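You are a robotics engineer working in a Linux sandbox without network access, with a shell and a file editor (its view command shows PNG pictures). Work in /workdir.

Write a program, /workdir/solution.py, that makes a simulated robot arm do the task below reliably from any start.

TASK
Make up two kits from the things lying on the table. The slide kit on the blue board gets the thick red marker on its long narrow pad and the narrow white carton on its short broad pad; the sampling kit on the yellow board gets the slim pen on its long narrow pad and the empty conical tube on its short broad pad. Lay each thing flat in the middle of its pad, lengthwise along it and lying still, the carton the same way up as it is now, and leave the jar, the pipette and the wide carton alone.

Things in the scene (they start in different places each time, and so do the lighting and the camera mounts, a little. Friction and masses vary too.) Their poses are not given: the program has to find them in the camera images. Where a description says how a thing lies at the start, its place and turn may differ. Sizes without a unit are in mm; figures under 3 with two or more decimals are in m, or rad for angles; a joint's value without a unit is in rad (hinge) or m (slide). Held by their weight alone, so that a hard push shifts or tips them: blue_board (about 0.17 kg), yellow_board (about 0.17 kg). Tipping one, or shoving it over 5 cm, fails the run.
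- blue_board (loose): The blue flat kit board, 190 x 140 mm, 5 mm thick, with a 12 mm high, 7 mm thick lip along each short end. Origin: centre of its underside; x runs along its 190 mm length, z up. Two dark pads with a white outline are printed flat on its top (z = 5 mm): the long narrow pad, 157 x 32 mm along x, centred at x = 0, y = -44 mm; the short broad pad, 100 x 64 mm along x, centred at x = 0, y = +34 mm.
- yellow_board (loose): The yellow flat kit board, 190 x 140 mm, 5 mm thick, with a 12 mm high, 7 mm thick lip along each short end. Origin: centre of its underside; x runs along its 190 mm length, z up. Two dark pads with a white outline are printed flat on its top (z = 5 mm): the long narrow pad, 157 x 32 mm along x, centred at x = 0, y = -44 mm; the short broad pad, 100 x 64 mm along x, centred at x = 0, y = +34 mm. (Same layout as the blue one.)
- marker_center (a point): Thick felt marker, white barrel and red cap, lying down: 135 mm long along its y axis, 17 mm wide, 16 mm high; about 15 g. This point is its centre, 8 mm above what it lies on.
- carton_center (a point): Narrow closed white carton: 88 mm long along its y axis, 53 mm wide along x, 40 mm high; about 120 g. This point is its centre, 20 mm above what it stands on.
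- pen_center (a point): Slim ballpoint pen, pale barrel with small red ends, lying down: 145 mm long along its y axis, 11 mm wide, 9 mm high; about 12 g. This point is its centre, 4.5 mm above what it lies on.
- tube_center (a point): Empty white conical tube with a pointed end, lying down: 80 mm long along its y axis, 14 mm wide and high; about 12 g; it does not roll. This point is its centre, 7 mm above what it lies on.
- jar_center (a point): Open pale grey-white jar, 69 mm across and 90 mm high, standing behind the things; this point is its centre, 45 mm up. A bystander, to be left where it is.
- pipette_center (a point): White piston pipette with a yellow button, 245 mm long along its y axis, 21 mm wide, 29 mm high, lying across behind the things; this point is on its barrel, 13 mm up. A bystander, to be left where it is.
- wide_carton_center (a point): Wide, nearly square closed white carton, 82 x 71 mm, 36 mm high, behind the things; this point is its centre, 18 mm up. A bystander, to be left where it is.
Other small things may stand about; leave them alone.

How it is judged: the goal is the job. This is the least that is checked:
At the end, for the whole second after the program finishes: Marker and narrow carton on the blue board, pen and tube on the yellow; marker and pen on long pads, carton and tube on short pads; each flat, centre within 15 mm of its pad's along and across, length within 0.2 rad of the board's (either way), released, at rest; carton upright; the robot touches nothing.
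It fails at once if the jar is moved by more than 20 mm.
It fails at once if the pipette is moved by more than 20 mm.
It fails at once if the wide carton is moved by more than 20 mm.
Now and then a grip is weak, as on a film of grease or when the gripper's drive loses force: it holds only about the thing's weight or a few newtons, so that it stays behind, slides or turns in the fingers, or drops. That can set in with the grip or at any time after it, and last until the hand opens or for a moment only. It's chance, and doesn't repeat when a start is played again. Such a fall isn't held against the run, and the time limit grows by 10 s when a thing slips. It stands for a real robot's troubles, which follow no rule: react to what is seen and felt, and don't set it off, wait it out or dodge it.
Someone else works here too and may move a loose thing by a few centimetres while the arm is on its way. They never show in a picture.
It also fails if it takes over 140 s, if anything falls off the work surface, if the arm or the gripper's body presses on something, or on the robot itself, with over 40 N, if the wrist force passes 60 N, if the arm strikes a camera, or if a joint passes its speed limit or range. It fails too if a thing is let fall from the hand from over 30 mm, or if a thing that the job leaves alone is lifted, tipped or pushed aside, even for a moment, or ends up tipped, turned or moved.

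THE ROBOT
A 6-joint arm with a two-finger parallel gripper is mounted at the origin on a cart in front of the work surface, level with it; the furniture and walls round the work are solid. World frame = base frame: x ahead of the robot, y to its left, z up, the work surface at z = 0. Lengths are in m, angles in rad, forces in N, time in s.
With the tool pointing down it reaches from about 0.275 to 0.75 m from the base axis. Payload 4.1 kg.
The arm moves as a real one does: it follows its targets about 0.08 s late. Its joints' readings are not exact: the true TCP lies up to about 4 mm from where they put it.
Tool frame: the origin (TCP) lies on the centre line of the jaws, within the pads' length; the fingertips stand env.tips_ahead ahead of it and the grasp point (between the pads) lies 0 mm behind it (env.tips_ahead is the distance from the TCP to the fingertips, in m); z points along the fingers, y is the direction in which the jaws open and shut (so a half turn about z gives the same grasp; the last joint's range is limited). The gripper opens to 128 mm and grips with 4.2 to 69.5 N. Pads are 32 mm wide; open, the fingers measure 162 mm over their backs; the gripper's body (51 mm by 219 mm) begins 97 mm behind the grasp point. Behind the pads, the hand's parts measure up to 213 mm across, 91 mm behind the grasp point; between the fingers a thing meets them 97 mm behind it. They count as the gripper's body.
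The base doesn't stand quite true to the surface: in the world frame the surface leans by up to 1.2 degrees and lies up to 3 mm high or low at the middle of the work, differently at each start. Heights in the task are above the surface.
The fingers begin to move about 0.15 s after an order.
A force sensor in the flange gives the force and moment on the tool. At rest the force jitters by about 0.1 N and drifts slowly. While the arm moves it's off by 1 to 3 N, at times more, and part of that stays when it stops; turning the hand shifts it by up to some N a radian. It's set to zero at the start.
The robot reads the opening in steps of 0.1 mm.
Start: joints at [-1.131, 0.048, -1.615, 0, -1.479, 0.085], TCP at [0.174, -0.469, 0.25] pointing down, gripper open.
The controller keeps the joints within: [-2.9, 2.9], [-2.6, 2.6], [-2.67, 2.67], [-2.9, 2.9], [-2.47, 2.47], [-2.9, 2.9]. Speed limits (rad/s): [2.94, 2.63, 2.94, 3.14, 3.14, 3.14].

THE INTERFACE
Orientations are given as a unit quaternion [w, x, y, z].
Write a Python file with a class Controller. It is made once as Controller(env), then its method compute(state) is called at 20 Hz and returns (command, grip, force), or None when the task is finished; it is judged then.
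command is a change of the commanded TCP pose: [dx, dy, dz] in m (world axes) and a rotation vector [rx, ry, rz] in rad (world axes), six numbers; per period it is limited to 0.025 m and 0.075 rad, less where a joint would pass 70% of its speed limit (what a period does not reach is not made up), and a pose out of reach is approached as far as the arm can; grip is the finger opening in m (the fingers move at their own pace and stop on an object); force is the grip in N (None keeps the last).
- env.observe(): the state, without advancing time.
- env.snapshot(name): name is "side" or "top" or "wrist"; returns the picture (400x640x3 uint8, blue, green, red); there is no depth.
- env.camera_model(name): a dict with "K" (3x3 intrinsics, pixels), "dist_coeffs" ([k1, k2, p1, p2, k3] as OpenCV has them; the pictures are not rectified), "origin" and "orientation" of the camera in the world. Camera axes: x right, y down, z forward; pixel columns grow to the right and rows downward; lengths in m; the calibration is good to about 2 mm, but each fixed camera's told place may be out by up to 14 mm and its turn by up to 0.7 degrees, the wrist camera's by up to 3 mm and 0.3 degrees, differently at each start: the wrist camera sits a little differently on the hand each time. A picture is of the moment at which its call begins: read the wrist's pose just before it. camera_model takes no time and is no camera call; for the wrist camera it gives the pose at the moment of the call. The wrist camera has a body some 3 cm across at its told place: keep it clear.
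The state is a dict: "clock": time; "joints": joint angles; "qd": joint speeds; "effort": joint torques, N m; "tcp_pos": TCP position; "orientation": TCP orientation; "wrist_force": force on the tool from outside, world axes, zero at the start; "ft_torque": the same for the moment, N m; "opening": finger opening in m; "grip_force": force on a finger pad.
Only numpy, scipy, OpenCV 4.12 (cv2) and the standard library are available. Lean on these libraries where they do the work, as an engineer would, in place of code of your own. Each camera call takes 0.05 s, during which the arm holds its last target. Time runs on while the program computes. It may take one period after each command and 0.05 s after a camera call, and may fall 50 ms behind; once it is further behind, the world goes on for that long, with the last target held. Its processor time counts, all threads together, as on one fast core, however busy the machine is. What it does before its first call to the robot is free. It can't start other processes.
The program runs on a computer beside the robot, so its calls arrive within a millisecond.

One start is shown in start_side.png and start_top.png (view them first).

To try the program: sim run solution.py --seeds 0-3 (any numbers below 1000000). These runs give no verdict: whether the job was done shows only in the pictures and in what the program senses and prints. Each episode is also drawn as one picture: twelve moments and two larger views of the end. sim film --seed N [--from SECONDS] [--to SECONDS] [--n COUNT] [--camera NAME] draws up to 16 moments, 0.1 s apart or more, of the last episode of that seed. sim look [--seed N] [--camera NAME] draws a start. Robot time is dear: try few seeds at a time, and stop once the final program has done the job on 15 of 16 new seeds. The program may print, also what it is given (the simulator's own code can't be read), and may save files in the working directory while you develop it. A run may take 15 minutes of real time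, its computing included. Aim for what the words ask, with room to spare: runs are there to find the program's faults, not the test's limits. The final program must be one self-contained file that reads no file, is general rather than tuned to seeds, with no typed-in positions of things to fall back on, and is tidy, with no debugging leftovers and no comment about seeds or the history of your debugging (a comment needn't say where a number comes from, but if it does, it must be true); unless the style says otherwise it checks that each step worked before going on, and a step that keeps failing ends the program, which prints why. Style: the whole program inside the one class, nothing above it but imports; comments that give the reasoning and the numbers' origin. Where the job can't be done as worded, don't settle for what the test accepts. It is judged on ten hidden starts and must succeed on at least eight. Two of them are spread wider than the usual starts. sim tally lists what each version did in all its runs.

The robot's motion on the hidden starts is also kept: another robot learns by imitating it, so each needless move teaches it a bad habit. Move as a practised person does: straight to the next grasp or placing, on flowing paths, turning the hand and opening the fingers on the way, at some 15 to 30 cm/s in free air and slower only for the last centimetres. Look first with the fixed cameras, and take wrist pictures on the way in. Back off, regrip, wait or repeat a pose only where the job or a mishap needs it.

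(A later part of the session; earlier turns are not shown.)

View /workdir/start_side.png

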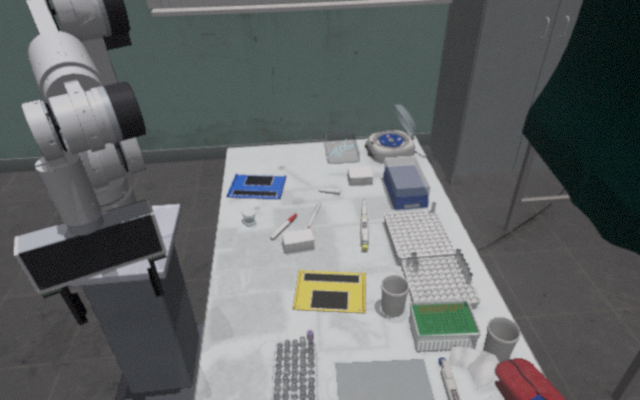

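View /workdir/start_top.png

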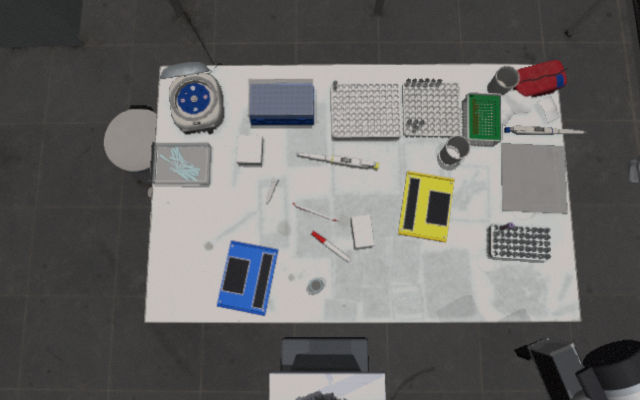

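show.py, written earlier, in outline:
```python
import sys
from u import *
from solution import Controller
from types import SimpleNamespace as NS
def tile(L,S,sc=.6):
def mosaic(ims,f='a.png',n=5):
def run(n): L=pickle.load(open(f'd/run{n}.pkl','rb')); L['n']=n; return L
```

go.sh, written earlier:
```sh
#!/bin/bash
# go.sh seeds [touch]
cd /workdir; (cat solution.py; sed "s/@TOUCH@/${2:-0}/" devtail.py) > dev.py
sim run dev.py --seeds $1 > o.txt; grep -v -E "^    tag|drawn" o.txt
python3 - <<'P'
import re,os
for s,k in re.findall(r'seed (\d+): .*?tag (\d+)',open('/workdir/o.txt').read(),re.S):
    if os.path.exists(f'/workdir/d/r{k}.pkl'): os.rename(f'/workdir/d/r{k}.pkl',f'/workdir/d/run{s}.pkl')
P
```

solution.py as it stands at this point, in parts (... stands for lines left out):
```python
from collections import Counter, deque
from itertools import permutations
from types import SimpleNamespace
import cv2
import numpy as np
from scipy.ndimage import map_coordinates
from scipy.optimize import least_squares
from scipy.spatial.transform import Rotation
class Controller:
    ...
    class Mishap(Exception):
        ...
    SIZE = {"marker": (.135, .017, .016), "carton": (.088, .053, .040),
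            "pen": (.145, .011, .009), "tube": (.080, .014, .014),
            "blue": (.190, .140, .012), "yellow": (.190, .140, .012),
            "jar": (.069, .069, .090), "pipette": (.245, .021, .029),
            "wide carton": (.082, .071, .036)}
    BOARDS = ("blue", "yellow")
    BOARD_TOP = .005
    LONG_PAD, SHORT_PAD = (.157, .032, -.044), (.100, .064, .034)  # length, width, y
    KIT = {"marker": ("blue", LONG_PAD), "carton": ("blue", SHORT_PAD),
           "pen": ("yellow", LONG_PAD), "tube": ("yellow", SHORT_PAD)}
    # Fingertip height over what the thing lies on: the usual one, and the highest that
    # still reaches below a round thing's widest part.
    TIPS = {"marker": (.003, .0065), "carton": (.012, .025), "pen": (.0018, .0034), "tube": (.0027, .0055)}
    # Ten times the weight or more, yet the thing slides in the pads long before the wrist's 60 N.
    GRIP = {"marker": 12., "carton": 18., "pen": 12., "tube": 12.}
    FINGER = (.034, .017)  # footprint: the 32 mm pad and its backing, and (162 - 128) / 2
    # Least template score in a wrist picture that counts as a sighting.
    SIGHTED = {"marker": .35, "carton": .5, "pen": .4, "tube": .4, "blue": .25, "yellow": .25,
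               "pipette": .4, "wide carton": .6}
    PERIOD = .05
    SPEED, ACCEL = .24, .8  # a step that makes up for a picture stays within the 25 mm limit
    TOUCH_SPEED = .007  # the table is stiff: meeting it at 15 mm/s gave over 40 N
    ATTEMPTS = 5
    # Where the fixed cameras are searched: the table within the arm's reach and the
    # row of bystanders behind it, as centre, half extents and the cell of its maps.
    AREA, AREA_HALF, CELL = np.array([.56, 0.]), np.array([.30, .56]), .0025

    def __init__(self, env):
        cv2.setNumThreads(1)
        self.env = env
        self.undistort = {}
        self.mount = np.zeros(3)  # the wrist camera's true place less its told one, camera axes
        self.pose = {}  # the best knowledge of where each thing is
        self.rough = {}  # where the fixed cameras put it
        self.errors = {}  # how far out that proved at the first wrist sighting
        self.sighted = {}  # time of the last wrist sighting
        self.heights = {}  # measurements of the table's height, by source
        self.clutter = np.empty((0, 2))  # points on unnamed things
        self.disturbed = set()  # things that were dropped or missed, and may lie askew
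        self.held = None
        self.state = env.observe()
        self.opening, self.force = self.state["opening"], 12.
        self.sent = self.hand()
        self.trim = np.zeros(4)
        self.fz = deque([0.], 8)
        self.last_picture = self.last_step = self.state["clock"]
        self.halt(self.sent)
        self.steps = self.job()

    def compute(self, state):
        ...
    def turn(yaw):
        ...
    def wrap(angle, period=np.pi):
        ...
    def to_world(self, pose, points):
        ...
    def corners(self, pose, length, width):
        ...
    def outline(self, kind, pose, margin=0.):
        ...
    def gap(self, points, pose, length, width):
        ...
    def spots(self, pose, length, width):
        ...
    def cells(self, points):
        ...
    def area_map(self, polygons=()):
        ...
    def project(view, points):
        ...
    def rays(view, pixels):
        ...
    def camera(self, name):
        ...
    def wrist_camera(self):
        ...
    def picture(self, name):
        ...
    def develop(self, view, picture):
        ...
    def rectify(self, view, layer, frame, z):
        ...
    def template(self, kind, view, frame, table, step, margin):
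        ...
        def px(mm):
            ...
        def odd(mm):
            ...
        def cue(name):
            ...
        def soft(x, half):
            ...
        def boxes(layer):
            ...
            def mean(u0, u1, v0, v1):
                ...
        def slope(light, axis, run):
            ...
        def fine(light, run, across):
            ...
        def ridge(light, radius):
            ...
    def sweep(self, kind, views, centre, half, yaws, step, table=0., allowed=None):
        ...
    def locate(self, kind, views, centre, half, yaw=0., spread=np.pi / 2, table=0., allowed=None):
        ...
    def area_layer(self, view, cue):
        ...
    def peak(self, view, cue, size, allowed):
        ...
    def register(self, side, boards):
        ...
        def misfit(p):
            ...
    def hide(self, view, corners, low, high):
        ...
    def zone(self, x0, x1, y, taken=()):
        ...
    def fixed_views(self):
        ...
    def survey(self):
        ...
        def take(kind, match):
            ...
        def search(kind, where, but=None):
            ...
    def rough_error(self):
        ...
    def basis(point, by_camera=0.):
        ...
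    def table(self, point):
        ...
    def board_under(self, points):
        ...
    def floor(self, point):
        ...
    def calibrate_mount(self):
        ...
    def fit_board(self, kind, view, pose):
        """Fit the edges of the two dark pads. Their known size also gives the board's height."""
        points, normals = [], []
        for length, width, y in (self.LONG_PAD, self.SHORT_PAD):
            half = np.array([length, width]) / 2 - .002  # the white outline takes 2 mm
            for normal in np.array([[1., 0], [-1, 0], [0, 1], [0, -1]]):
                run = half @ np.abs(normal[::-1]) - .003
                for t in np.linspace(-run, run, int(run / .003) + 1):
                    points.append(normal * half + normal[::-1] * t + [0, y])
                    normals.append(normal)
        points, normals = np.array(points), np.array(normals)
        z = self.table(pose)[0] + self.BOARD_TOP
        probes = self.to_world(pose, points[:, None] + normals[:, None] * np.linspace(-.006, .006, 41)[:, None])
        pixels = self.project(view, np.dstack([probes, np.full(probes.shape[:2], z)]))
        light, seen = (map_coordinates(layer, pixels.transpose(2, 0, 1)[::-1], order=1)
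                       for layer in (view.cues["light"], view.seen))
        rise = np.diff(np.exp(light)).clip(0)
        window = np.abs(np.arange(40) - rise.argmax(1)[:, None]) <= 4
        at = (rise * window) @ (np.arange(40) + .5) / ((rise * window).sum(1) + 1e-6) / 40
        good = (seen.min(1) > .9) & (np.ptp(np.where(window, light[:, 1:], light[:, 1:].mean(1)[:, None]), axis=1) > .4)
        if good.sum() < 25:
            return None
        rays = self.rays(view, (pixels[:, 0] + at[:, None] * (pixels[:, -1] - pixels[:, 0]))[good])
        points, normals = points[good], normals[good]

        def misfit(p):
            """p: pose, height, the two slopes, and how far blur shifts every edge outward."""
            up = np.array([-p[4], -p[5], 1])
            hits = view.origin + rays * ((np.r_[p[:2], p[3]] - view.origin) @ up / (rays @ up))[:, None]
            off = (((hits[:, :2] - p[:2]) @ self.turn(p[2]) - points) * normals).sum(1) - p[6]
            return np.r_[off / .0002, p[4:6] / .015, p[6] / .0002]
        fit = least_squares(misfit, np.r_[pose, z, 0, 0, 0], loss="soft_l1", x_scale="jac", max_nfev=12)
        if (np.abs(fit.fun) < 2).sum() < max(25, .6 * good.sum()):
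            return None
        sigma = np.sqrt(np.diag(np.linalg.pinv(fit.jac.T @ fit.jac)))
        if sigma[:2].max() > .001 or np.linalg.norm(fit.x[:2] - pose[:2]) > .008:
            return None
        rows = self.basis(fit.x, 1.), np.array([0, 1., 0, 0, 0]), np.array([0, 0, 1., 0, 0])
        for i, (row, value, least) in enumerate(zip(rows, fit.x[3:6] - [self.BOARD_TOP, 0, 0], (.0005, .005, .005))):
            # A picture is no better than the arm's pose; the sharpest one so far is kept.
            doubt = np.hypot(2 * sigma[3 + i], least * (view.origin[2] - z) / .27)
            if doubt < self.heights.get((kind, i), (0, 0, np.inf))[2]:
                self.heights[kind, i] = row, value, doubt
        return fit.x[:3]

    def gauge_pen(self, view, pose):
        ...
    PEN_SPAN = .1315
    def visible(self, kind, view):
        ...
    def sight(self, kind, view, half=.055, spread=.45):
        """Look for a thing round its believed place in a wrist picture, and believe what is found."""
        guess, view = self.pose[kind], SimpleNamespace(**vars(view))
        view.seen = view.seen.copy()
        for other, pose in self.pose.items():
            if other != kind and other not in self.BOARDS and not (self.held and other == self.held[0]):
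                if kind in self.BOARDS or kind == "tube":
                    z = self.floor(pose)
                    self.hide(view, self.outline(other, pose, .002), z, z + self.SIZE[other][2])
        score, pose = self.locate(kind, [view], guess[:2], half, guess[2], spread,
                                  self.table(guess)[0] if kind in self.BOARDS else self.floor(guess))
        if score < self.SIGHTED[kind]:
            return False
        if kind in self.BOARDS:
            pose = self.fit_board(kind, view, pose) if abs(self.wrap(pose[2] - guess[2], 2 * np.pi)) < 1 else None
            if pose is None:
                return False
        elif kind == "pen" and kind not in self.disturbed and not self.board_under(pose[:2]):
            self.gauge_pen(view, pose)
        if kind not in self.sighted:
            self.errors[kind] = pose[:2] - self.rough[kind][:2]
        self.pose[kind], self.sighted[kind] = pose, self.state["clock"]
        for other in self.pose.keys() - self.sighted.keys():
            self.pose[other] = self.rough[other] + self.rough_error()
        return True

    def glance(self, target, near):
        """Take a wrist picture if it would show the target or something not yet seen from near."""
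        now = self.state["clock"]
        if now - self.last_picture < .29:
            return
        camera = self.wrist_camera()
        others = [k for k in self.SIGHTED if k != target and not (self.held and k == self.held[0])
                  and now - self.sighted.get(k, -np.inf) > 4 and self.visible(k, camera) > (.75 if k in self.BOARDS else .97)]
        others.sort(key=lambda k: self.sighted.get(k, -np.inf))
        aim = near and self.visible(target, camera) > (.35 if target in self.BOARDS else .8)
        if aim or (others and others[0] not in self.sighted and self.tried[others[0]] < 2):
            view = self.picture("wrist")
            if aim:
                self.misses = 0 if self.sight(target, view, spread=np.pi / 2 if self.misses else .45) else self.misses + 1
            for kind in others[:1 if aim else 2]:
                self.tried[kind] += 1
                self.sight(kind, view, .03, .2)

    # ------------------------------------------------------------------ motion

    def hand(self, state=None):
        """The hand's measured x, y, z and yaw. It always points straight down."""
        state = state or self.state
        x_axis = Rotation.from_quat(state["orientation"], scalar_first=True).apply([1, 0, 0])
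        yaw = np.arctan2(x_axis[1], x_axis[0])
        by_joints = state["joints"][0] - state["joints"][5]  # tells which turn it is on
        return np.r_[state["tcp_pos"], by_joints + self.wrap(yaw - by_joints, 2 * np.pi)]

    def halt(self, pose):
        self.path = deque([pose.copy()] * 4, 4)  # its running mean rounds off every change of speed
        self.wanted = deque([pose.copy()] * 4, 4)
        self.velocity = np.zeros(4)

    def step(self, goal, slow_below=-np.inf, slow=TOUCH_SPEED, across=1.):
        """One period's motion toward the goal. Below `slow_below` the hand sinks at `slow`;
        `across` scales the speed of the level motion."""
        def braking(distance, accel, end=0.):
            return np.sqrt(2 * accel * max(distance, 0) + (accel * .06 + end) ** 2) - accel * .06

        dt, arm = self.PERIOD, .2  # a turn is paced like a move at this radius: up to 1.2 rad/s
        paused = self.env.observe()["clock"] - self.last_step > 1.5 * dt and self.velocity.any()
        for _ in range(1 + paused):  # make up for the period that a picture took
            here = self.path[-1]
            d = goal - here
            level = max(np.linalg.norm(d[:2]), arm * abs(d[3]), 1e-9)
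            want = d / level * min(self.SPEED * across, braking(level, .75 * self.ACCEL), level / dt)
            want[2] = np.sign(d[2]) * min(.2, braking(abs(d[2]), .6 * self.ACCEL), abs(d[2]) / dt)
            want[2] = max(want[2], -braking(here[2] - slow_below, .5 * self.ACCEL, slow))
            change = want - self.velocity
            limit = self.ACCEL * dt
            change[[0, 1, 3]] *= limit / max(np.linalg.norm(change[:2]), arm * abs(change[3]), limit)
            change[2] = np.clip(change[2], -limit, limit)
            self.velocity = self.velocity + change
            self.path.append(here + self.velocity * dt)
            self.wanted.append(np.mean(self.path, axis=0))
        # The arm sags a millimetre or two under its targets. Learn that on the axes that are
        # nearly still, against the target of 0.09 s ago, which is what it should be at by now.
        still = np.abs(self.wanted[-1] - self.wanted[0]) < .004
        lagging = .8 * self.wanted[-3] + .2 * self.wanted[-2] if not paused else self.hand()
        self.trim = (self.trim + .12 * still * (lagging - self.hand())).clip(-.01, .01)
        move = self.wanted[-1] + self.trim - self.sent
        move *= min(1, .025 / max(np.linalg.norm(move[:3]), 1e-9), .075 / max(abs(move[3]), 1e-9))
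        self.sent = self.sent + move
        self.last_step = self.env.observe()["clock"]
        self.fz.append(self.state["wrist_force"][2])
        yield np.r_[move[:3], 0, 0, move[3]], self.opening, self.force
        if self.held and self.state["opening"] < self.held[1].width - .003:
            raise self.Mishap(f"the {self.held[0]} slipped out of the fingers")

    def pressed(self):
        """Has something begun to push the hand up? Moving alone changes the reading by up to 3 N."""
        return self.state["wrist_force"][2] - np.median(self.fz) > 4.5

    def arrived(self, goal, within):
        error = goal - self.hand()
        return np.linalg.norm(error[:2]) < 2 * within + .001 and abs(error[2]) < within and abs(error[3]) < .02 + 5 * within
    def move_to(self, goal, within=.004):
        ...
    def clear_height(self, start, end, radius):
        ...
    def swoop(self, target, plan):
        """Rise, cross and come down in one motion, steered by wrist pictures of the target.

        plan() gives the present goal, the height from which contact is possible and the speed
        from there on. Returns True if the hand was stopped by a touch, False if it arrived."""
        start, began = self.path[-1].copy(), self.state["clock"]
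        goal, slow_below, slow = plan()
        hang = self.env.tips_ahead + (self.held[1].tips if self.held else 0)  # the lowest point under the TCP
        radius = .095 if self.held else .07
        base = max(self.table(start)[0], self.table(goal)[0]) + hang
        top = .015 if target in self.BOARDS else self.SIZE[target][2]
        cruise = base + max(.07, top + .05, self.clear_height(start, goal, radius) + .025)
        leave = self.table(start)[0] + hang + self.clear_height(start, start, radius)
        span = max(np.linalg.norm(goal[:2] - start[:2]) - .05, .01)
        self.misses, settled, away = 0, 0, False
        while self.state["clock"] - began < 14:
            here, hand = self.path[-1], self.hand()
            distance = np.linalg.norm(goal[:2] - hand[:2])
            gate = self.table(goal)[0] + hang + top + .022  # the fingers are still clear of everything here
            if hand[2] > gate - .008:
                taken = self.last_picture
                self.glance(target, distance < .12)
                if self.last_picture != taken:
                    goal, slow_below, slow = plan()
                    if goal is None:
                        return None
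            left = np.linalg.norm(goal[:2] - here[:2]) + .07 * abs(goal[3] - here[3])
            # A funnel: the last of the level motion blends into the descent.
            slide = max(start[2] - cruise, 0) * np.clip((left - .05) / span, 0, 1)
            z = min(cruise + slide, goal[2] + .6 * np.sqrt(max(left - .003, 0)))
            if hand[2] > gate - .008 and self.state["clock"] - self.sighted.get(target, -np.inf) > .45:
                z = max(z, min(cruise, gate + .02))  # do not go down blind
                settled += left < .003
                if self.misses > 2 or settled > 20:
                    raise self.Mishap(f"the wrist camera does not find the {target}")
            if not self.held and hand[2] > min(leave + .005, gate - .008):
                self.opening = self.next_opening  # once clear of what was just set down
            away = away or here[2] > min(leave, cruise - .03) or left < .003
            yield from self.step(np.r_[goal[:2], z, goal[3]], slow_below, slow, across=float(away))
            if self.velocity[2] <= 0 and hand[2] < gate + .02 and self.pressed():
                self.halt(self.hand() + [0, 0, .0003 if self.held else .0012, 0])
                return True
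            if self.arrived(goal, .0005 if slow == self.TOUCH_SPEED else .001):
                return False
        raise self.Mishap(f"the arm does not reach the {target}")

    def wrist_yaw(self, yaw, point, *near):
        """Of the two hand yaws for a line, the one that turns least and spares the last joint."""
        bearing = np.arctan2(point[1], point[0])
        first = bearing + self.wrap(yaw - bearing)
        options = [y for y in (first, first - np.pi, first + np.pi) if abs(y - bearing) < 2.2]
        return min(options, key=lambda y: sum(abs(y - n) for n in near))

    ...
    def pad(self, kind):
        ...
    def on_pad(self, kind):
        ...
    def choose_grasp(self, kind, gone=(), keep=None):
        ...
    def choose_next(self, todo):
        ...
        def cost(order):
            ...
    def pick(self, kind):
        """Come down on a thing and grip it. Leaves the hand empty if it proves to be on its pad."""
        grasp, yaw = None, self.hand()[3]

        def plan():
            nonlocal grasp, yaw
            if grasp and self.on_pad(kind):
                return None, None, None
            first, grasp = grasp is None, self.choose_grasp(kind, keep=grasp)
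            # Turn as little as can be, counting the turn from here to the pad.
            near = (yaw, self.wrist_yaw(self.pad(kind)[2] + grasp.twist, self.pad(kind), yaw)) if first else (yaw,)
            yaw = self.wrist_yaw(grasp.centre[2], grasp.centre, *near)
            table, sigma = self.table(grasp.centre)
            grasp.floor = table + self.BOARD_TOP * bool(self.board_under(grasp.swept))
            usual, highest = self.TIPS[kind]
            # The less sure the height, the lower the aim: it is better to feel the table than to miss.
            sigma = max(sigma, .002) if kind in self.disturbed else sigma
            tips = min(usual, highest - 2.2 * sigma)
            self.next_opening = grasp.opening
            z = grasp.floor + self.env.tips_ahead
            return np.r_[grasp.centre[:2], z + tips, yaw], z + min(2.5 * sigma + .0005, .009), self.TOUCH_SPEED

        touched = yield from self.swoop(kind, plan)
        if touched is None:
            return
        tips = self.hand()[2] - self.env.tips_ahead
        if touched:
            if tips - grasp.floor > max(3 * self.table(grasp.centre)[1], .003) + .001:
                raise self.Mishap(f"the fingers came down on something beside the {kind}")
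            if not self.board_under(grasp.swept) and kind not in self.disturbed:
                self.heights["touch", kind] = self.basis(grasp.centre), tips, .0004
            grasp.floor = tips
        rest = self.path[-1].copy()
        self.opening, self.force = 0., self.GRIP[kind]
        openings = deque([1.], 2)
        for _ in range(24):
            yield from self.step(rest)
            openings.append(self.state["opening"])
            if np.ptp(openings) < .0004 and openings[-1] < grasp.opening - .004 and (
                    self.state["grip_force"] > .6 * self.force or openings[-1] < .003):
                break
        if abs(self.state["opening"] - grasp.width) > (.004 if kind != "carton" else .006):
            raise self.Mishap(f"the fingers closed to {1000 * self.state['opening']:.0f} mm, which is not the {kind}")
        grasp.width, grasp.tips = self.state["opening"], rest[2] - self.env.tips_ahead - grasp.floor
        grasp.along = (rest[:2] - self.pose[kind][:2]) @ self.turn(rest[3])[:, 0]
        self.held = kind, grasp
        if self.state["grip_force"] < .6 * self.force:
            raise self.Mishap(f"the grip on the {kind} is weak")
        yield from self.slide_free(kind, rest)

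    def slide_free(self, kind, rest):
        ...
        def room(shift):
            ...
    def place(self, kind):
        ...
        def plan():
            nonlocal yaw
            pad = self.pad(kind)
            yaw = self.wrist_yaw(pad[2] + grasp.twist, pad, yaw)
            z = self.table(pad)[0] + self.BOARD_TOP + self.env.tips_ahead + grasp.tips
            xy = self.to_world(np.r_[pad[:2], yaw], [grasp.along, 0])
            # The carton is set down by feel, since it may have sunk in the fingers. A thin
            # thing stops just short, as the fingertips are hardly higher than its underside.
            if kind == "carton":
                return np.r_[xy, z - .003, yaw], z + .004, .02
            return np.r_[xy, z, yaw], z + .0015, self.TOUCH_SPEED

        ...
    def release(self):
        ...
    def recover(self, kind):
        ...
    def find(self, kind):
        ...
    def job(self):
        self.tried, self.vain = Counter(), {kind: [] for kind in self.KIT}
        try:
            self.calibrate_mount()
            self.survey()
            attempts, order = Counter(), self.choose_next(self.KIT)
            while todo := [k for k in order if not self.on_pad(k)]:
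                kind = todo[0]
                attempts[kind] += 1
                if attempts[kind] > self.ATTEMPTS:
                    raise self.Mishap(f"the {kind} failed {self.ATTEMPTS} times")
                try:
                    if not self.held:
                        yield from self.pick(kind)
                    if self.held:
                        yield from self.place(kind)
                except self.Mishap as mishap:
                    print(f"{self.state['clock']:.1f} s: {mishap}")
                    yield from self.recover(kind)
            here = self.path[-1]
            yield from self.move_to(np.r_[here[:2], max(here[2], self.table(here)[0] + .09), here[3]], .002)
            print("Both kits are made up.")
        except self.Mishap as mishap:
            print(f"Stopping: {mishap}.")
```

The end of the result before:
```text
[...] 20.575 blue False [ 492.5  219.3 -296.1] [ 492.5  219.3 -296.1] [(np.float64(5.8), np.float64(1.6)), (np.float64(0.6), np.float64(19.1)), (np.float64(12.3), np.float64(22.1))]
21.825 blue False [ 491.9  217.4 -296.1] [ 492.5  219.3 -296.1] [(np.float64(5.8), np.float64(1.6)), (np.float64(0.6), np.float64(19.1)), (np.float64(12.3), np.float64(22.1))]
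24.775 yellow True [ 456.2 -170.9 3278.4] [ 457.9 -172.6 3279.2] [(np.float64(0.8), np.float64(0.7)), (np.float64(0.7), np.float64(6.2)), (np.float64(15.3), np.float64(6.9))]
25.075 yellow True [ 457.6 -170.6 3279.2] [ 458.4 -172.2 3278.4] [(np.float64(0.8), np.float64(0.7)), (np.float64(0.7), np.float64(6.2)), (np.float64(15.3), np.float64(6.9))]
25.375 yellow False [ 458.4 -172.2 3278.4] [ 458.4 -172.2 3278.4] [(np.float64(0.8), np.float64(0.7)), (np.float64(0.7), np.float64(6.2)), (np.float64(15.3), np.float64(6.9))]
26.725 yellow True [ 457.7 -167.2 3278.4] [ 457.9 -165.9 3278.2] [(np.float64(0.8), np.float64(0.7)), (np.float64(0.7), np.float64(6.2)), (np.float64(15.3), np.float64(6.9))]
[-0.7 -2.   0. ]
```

```bash
cd /workdir; python3 - <<'E'
from show import *
T=np.array(run(0)['tr']); print(T[:4,:5]*1e3)
s=open('solution.py').read()
def rep(a,b):
    global s
    assert s.count(a)==1,(s.count(a),a); s=s.replace(a,b)
a=s.index('    def halt('); b=s.index('    def pressed(')
s=s[:a]+'''    def halt(self, pose):
        self.path = deque([pose.copy()] * 4, 4)  # its running mean rounds off every change of speed
        self.wanted = deque([pose.copy()] * 6, 6)
        self.velocity = np.zeros(4)

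    def step(self, goal, slow_below=-np.inf, slow=TOUCH_SPEED, across=1., lead=0.):
        """One period's motion toward the goal. Below `slow_below` the hand sinks at `slow`.
        `across` scales the level speed, and `lead` sends the target that many periods ahead."""
        def braking(distance, accel, end=0.):
            return np.sqrt(2 * accel * max(distance, 0) + (accel * .06 + end) ** 2) - accel * .06

        dt, arm = self.PERIOD, .2  # a turn is paced like a move at this radius: up to 1.2 rad/s
        paused = self.env.observe()["clock"] - self.last_step > 1.5 * dt and self.velocity.any()
        for _ in range(1 + paused):  # make up for the period that a picture took
            here = self.path[-1]
            d = goal - here
            level = max(np.linalg.norm(d[:2]), arm * abs(d[3]), 1e-9)
            want = d / level * min(self.SPEED * across, braking(level, .75 * self.ACCEL), level / dt)
            want[2] = np.sign(d[2]) * min(.2, braking(abs(d[2]), .75 * self.LIFT_ACCEL), abs(d[2]) / dt)
            want[2] = max(want[2], -braking(here[2] - slow_below, .6 * self.LIFT_ACCEL, slow))
            change = want - self.velocity
            change[[0, 1, 3]] /= max(max(np.linalg.norm(change[:2]), arm * abs(change[3])) / (self.ACCEL * dt), 1)
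            change[2] = np.clip(change[2], -self.LIFT_ACCEL * dt, self.LIFT_ACCEL * dt)
            self.velocity = self.velocity + change
            self.path.append(here + self.velocity * dt)
            self.wanted.append(np.mean(self.path, axis=0))
        # The arm settles on its target by itself. An error that stays at a standstill means
        # that it dropped part of a command, as it does at the end of its reach.
        error = self.wanted[-1] - self.hand()
        if np.abs(self.wanted[-1] - self.wanted[0]).max() < .0005:
            self.trim = (self.trim + .1 * (error - error.clip(-.0007, .0007))).clip(-.03, .03)
        move = self.wanted[-1] + lead * (self.wanted[-1] - self.wanted[-2]) + self.trim - self.sent
        # Keep within a period's limits, the last joint's 70 % too, so that nothing is dropped.
        swing = (here[0] * move[1] - here[1] * move[0]) / (here[:2] @ here[:2])
        move /= max(1, np.linalg.norm(move[:3]) / .025, abs(move[3]) / .075, abs(move[3] - swing) / .095)
        self.sent = self.sent + move
        self.last_step = self.env.observe()["clock"]
        self.fz.append(self.state["wrist_force"][2])
        yield np.r_[move[:3], 0, 0, move[3]], self.opening, self.force
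        if self.held and self.state["opening"] < self.held[1].width - .003:
            raise self.Mishap(f"the {self.held[0]} slipped out of the fingers")

'''+s[b:]
rep('''    TOUCH_SPEED =''','''    LIFT_ACCEL = .6  # gentler, since the hand sways a few mm sideways when it is lifted hard
    TOUCH_SPEED =''')
rep('''        self.state = env.observe()
        self.opening, self.force = self.state["opening"], 12.
        self.sent = self.hand()
''','''        self.state = env.observe()
        self.opening, self.force = self.state["opening"], 12.
''')
rep('''        self.halt(self.sent)
''','')
rep('''            attempts, order = Counter()''','''            self.sent = self.hand(self.env.observe())  # by now the arm has settled on its target
            self.halt(self.sent)
            attempts, order = Counter()''')
a=s.index('    def glance('); b=s.index('    # ------------------------------------------------------------------ motion')
s=s[:a]+'''    def worth_seeing(self, target, near):
        """What a wrist picture taken now should be searched for; nothing if it is not worth taking."""
        camera, now = self.wrist_camera(), self.state["clock"]
        others = [k for k in self.SIGHTED if k != target and not (self.held and k == self.held[0])
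                  and now - self.sighted.get(k, -np.inf) > 4
                  and self.visible(k, camera) > (.75 if k in self.BOARDS else .97)]
        others.sort(key=lambda k: self.sighted.get(k, -np.inf))
        if near and self.visible(target, camera) > (.3 if target in self.BOARDS else .75):
            return [target] + others[:1]
        # On the way, the boards give the table's height and the fixed cameras' errors.
        boards = [k for k in others if k in self.BOARDS and k not in self.sighted]
        return boards and others[:2]

'''+s[b:]
a=s.index("        self.misses, settled, away = 0, 0, False"); b=s.index('    def wrist_yaw(')
s=s[:a]+'''        misses, waited, away, wanted, last_look = 0, 0, False, [], False
        while self.state["clock"] - began < 14:
            if wanted:
                view = self.picture("wrist")
                for kind in wanted:
                    if kind != target:
                        self.sight(kind, view, .03, .2)
                    else:
                        misses = 0 if self.sight(kind, view, spread=np.pi / 2 if misses else .45) else misses + 1
                goal, slow_below, slow = plan()
                if goal is None:
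                    return None
            here, hand, now = self.path[-1], self.hand(), self.state["clock"]
            left = np.linalg.norm(goal[:2] - here[:2]) + .07 * abs(goal[3] - here[3])
            gate = self.table(goal)[0] + hang + top + .02  # down to here the hand is clear of the target
            # Pictures on the way in, and a last one while there is still room to stop: things get moved.
            due = now - self.last_picture > (.15 if here[2] < gate + .02 and not last_look else .39)
            wanted = due and here[2] > gate and self.worth_seeing(target, left < .13 or misses)
            last_look = here[2] < gate + .02 and left < .005 and (last_look or bool(wanted))
            # A funnel: the last of the level motion blends into the descent.
            slide = max(start[2] - cruise, 0) * np.clip((left - .05) / span, 0, 1)
            z = min(cruise + slide, goal[2] + .6 * np.sqrt(max(left - .003, 0)))
            if here[2] > gate - .015 and (misses or self.sighted.get(target, -np.inf) <= began):
                z = max(z, min(cruise, gate + .025))  # do not go down blind
                waited += left < .003
                if misses > 2 or waited > 20:
                    raise self.Mishap(f"the wrist camera does not find the {target}")
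            if not self.held and hand[2] > min(leave + .005, gate):
                self.opening = self.next_opening  # once clear of what was just set down
            away = away or here[2] > min(leave, cruise - .03) or left < .003
            # Running half a period ahead before a picture evens out the pause that it makes.
            yield from self.step(np.r_[goal[:2], z, goal[3]], slow_below, slow, float(away), .5 * bool(wanted))
            if self.velocity[2] <= 0 and hand[2] < gate + .02 and self.pressed():
                self.touch = self.hand()[2]
                self.halt(self.hand() + [0, 0, .0006 if self.held else .0012, 0])
                return True
            if self.arrived(goal, .0007 if slow == self.TOUCH_SPEED and target != "carton" else .002):
                return False
        raise self.Mishap(f"the arm does not reach the {target}")

'''+s[b:]
rep('''            pose = self.fit_board(kind, view, pose) if abs(self.wrap(pose[2] - guess[2], 2 * np.pi)) < 1 else None
            if pose is None:
                return False
''','''            if abs(self.wrap(pose[2] - guess[2], 2 * np.pi)) > 1:  # nobody turns it round: a false match
                return False
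            pose = self.fit_board(kind, view, pose)
''')
rep('''        if good.sum() < 25:
            return None''','''        if good.sum() < 25:
            return pose''')
rep('''.6 * good.sum()):
            return None''','''.6 * good.sum()):
            return pose''')
rep('''> .008:
            return None''','''> .008:
            return pose''')
rep('np.linspace(-.006, .006, 41)','np.linspace(-.004, .004, 41)')
rep('rise.argmax(1)[:, None]) <= 4','rise.argmax(1)[:, None]) <= 6')
rep('"blue": .25, "yellow": .25','"blue": .2, "yellow": .2')
rep('self.tried, self.vain = Counter(), {kind: [] for kind in self.KIT}','self.vain = {kind: [] for kind in self.KIT}')
rep('''        grasp.along = (rest''','''        grasp.table = self.table(grasp.centre)[0]
        grasp.along = (rest''')
rep('''            z = self.table(pad)[0] + self.BOARD_TOP + self.env.tips_ahead + grasp.tips
''','''            # What has been learnt of the table since the grip also corrects the height of the grip.
            tips = grasp.tips + grasp.table - self.table(grasp.centre)[0]
            z = self.table(pad)[0] + self.BOARD_TOP + self.env.tips_ahead + tips
''')
rep('''                return np.r_[xy, z - .003, yaw], z + .004, .02
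            return np.r_[xy, z, yaw], z + .0015, self.TOUCH_SPEED''','''                return np.r_[xy, z - .002, yaw], z + .004, .012
            return np.r_[xy, z + .0005, yaw], z + .0025, self.TOUCH_SPEED''')
rep("        self.touch = self.hand()[2]\n        ","")
open('solution.py','w').write(s)
E
./go.sh 1-4 1
```

```text
[[    0.           173.49379581  -468.39045793   248.9704304
  -1216.00078889]
 [ 1525.           173.49337716  -468.38849252   248.96928092
  -1216.001981  ]
 [ 1575.           173.59652773  -468.35333975   249.01810585
  -1216.30824243]
 [ 1625.           174.26823357  -467.9955338    249.11444739
  -1217.45006812]]
seed 1: ran (38.31 s, 1.56 s of it while the program computed)
  peaks (forces smoothed over 0.04 s; joint_speed as a share of its limit): {'wrist_N': 21.02, 'joint_speed': 0.47}
  printed:
    5.76 at carton touched=False xy=[0.697 0.044] yaw=-1.67 tips-table=13.63 sig=1.37 
       grip 88.0 F=17.9 [0.    1.571 0.015] worth 15
    9.66 at blue touched=False xy=[ 0.426 -0.252] yaw=-1.31 tips-table=16.97 sig=0.79 
       placed carton [-0.9 -0.9] 0.018
    12.21 at tube touched=True xy=[ 0.572 -0.195] yaw=-1.65 tips-table=2.91 sig=0.83 
       grip 13.4 F=12.0 [0.004 0.    0.015] worth 20
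    13.0 s: the tube slipped out of the fingers
    15.76 at tube touched=True xy=[ 0.569 -0.196] yaw=-1.65 tips-table=0.48 sig=0.36 
       grip 13.4 F=12.0 [0.004 0.    0.015] worth 19
    20.01 at yellow touched=True xy=[0.454 0.367] yaw=-0.06 tips-table=9.24 sig=1.40 
       placed tube [-0.3  1.2] -0.035
    23.31 at marker touched=True xy=[0.456 0.207] yaw=1.45 tips-table=0.16 sig=0.68 
       grip 15.5 F=12.0 [0.    0.    0.015] worth 20
    27.51 at blue touched=False xy=[ 0.447 -0.328] yaw=0.27 tips-table=7.34 sig=0.53 
       placed marker [2. 1.] 0.018
    31.11 at pen touched=True xy=[ 0.652 -0.045] yaw=-0.05 tips-table=-0.12 sig=0.50 pen 2.04
       grip 8.9 F=11.9 [-0.015  0.     0.015] worth 19
    36.06 at yellow touched=False xy=[0.447 0.445] yaw=-0.06 tips-table=7.16 sig=0.57 
       placed pen [0.  1.9] -0.017
    Both kits are made up.
seed 2: ran (24.22 s, 1.22 s of it while the program computed)
  peaks (forces smoothed over 0.04 s; joint_speed as a share of its limit): {'wrist_N': 23.31, 'joint_speed': 0.25}
  printed:
    4.72 at carton touched=False xy=[0.483 0.   ] yaw=-0.24 tips-table=13.76 sig=3.12 
       grip 52.9 F=17.9 [0.    0.    0.015] worth 20
    7.72 at blue touched=True xy=[0.483 0.304] yaw=-0.25 tips-table=18.86 sig=1.50 
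       placed carton [-1.3 -0.1] 0.001
    10.8 s: the wrist camera does not find the pen
    13.6 s: the wrist camera does not find the pen
    16.4 s: the wrist camera does not find the pen
    19.2 s: the wrist camera does not find the pen
    22.0 s: the wrist camera does not find the pen
    Stopping: the pen failed 5 times.
seed 3: ran (30.6 s, 1.3 s of it while the program computed)
  peaks (forces smoothed over 0.04 s; joint_speed as a share of its limit): {'wrist_N': 17.71, 'joint_speed': 0.53}; upsets: ['marker was moved 25 mm at 3.9 s']
  printed:
    4.50 at carton touched=False xy=[ 0.442 -0.052] yaw=-1.96 tips-table=13.96 sig=1.56 
       grip 52.9 F=17.9 [0.    0.    0.015] worth 20
    7.80 at blue touched=True xy=[ 0.435 -0.197] yaw=0.04 tips-table=20.10 sig=0.93 
       placed carton [ 1.8 -0.4] -0.018
    10.75 at pen touched=True xy=[0.606 0.003] yaw=1.31 tips-table=3.90 sig=0.97 pen 4.29
       grip 9.3 F=12.0 [0.    0.    0.015] worth 20
    14.55 at yellow touched=False xy=[0.504 0.409] yaw=-0.21 tips-table=7.20 sig=0.90 
       placed pen [-2.9  1.9] -0.016
    18.20 at tube touched=True xy=[0.7   0.075] yaw=0.48 tips-table=0.16 sig=0.62 
       grip 13.4 F=12.0 [0.    0.    0.015] worth 20
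    21.75 at yellow touched=False xy=[0.488 0.333] yaw=-0.21 tips-table=7.14 sig=0.66 
       placed tube [-3.8  0.9] 0.001
    24.30 at marker touched=True xy=[0.547 0.218] yaw=-0.73 tips-table=0.44 sig=0.46 
       grip 14.3 F=12.0 [-0.03   0.     0.015] worth 17
    28.35 at blue touched=True xy=[ 0.469 -0.272] yaw=0.04 tips-table=7.14 sig=0.70 
       placed marker [2.5 0.9] -0.0
    Both kits are made up.
seed 4: ran (31.28 s, 1.48 s of it while the program computed)
  peaks (forces smoothed over 0.04 s; joint_speed as a share of its limit): {'wrist_N': 21.51, 'joint_speed': 0.56}
  printed:
    5.08 at pen touched=True xy=[ 0.647 -0.226] yaw=-0.79 tips-table=2.62 sig=1.06 pen 2.36
       grip 9.3 F=12.0 [0.    0.    0.015] worth 20
    8.58 at yellow touched=False xy=[ 0.436 -0.21 ] yaw=-0.20 tips-table=7.23 sig=0.91 
       placed pen [0.  1.8] -0.017
    11.58 at marker touched=True xy=[ 0.655 -0.142] yaw=-0.62 tips-table=0.52 sig=0.63 
       grip 14.9 F=12.0 [-0.015  0.     0.015] worth 19
    15.53 at blue touched=False xy=[0.5   0.239] yaw=-0.26 tips-table=7.27 sig=0.86 
       placed marker [-0.1  0. ] -0.001
    18.43 at carton touched=False xy=[0.685 0.154] yaw=1.23 tips-table=13.98 sig=0.57 
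       grip 52.9 F=18.0 [0.012 0.    0.01 ] worth 12
    21.68 at blue touched=True xy=[0.546 0.308] yaw=-0.25 tips-table=19.03 sig=0.78 
       placed carton [-0.5 -0.5] -0.0
    25.58 at tube touched=True xy=[0.528 0.074] yaw=-0.33 tips-table=0.26 sig=0.58 
       grip 13.4 F=12.0 [0.    0.    0.015] worth 20
    29.03 at yellow touched=False xy=[ 0.42  -0.286] yaw=-0.20 tips-table=7.39 sig=0.60 
       placed tube [-4.2  2.4] 0.089
    Both kits are made up.
4 run
```

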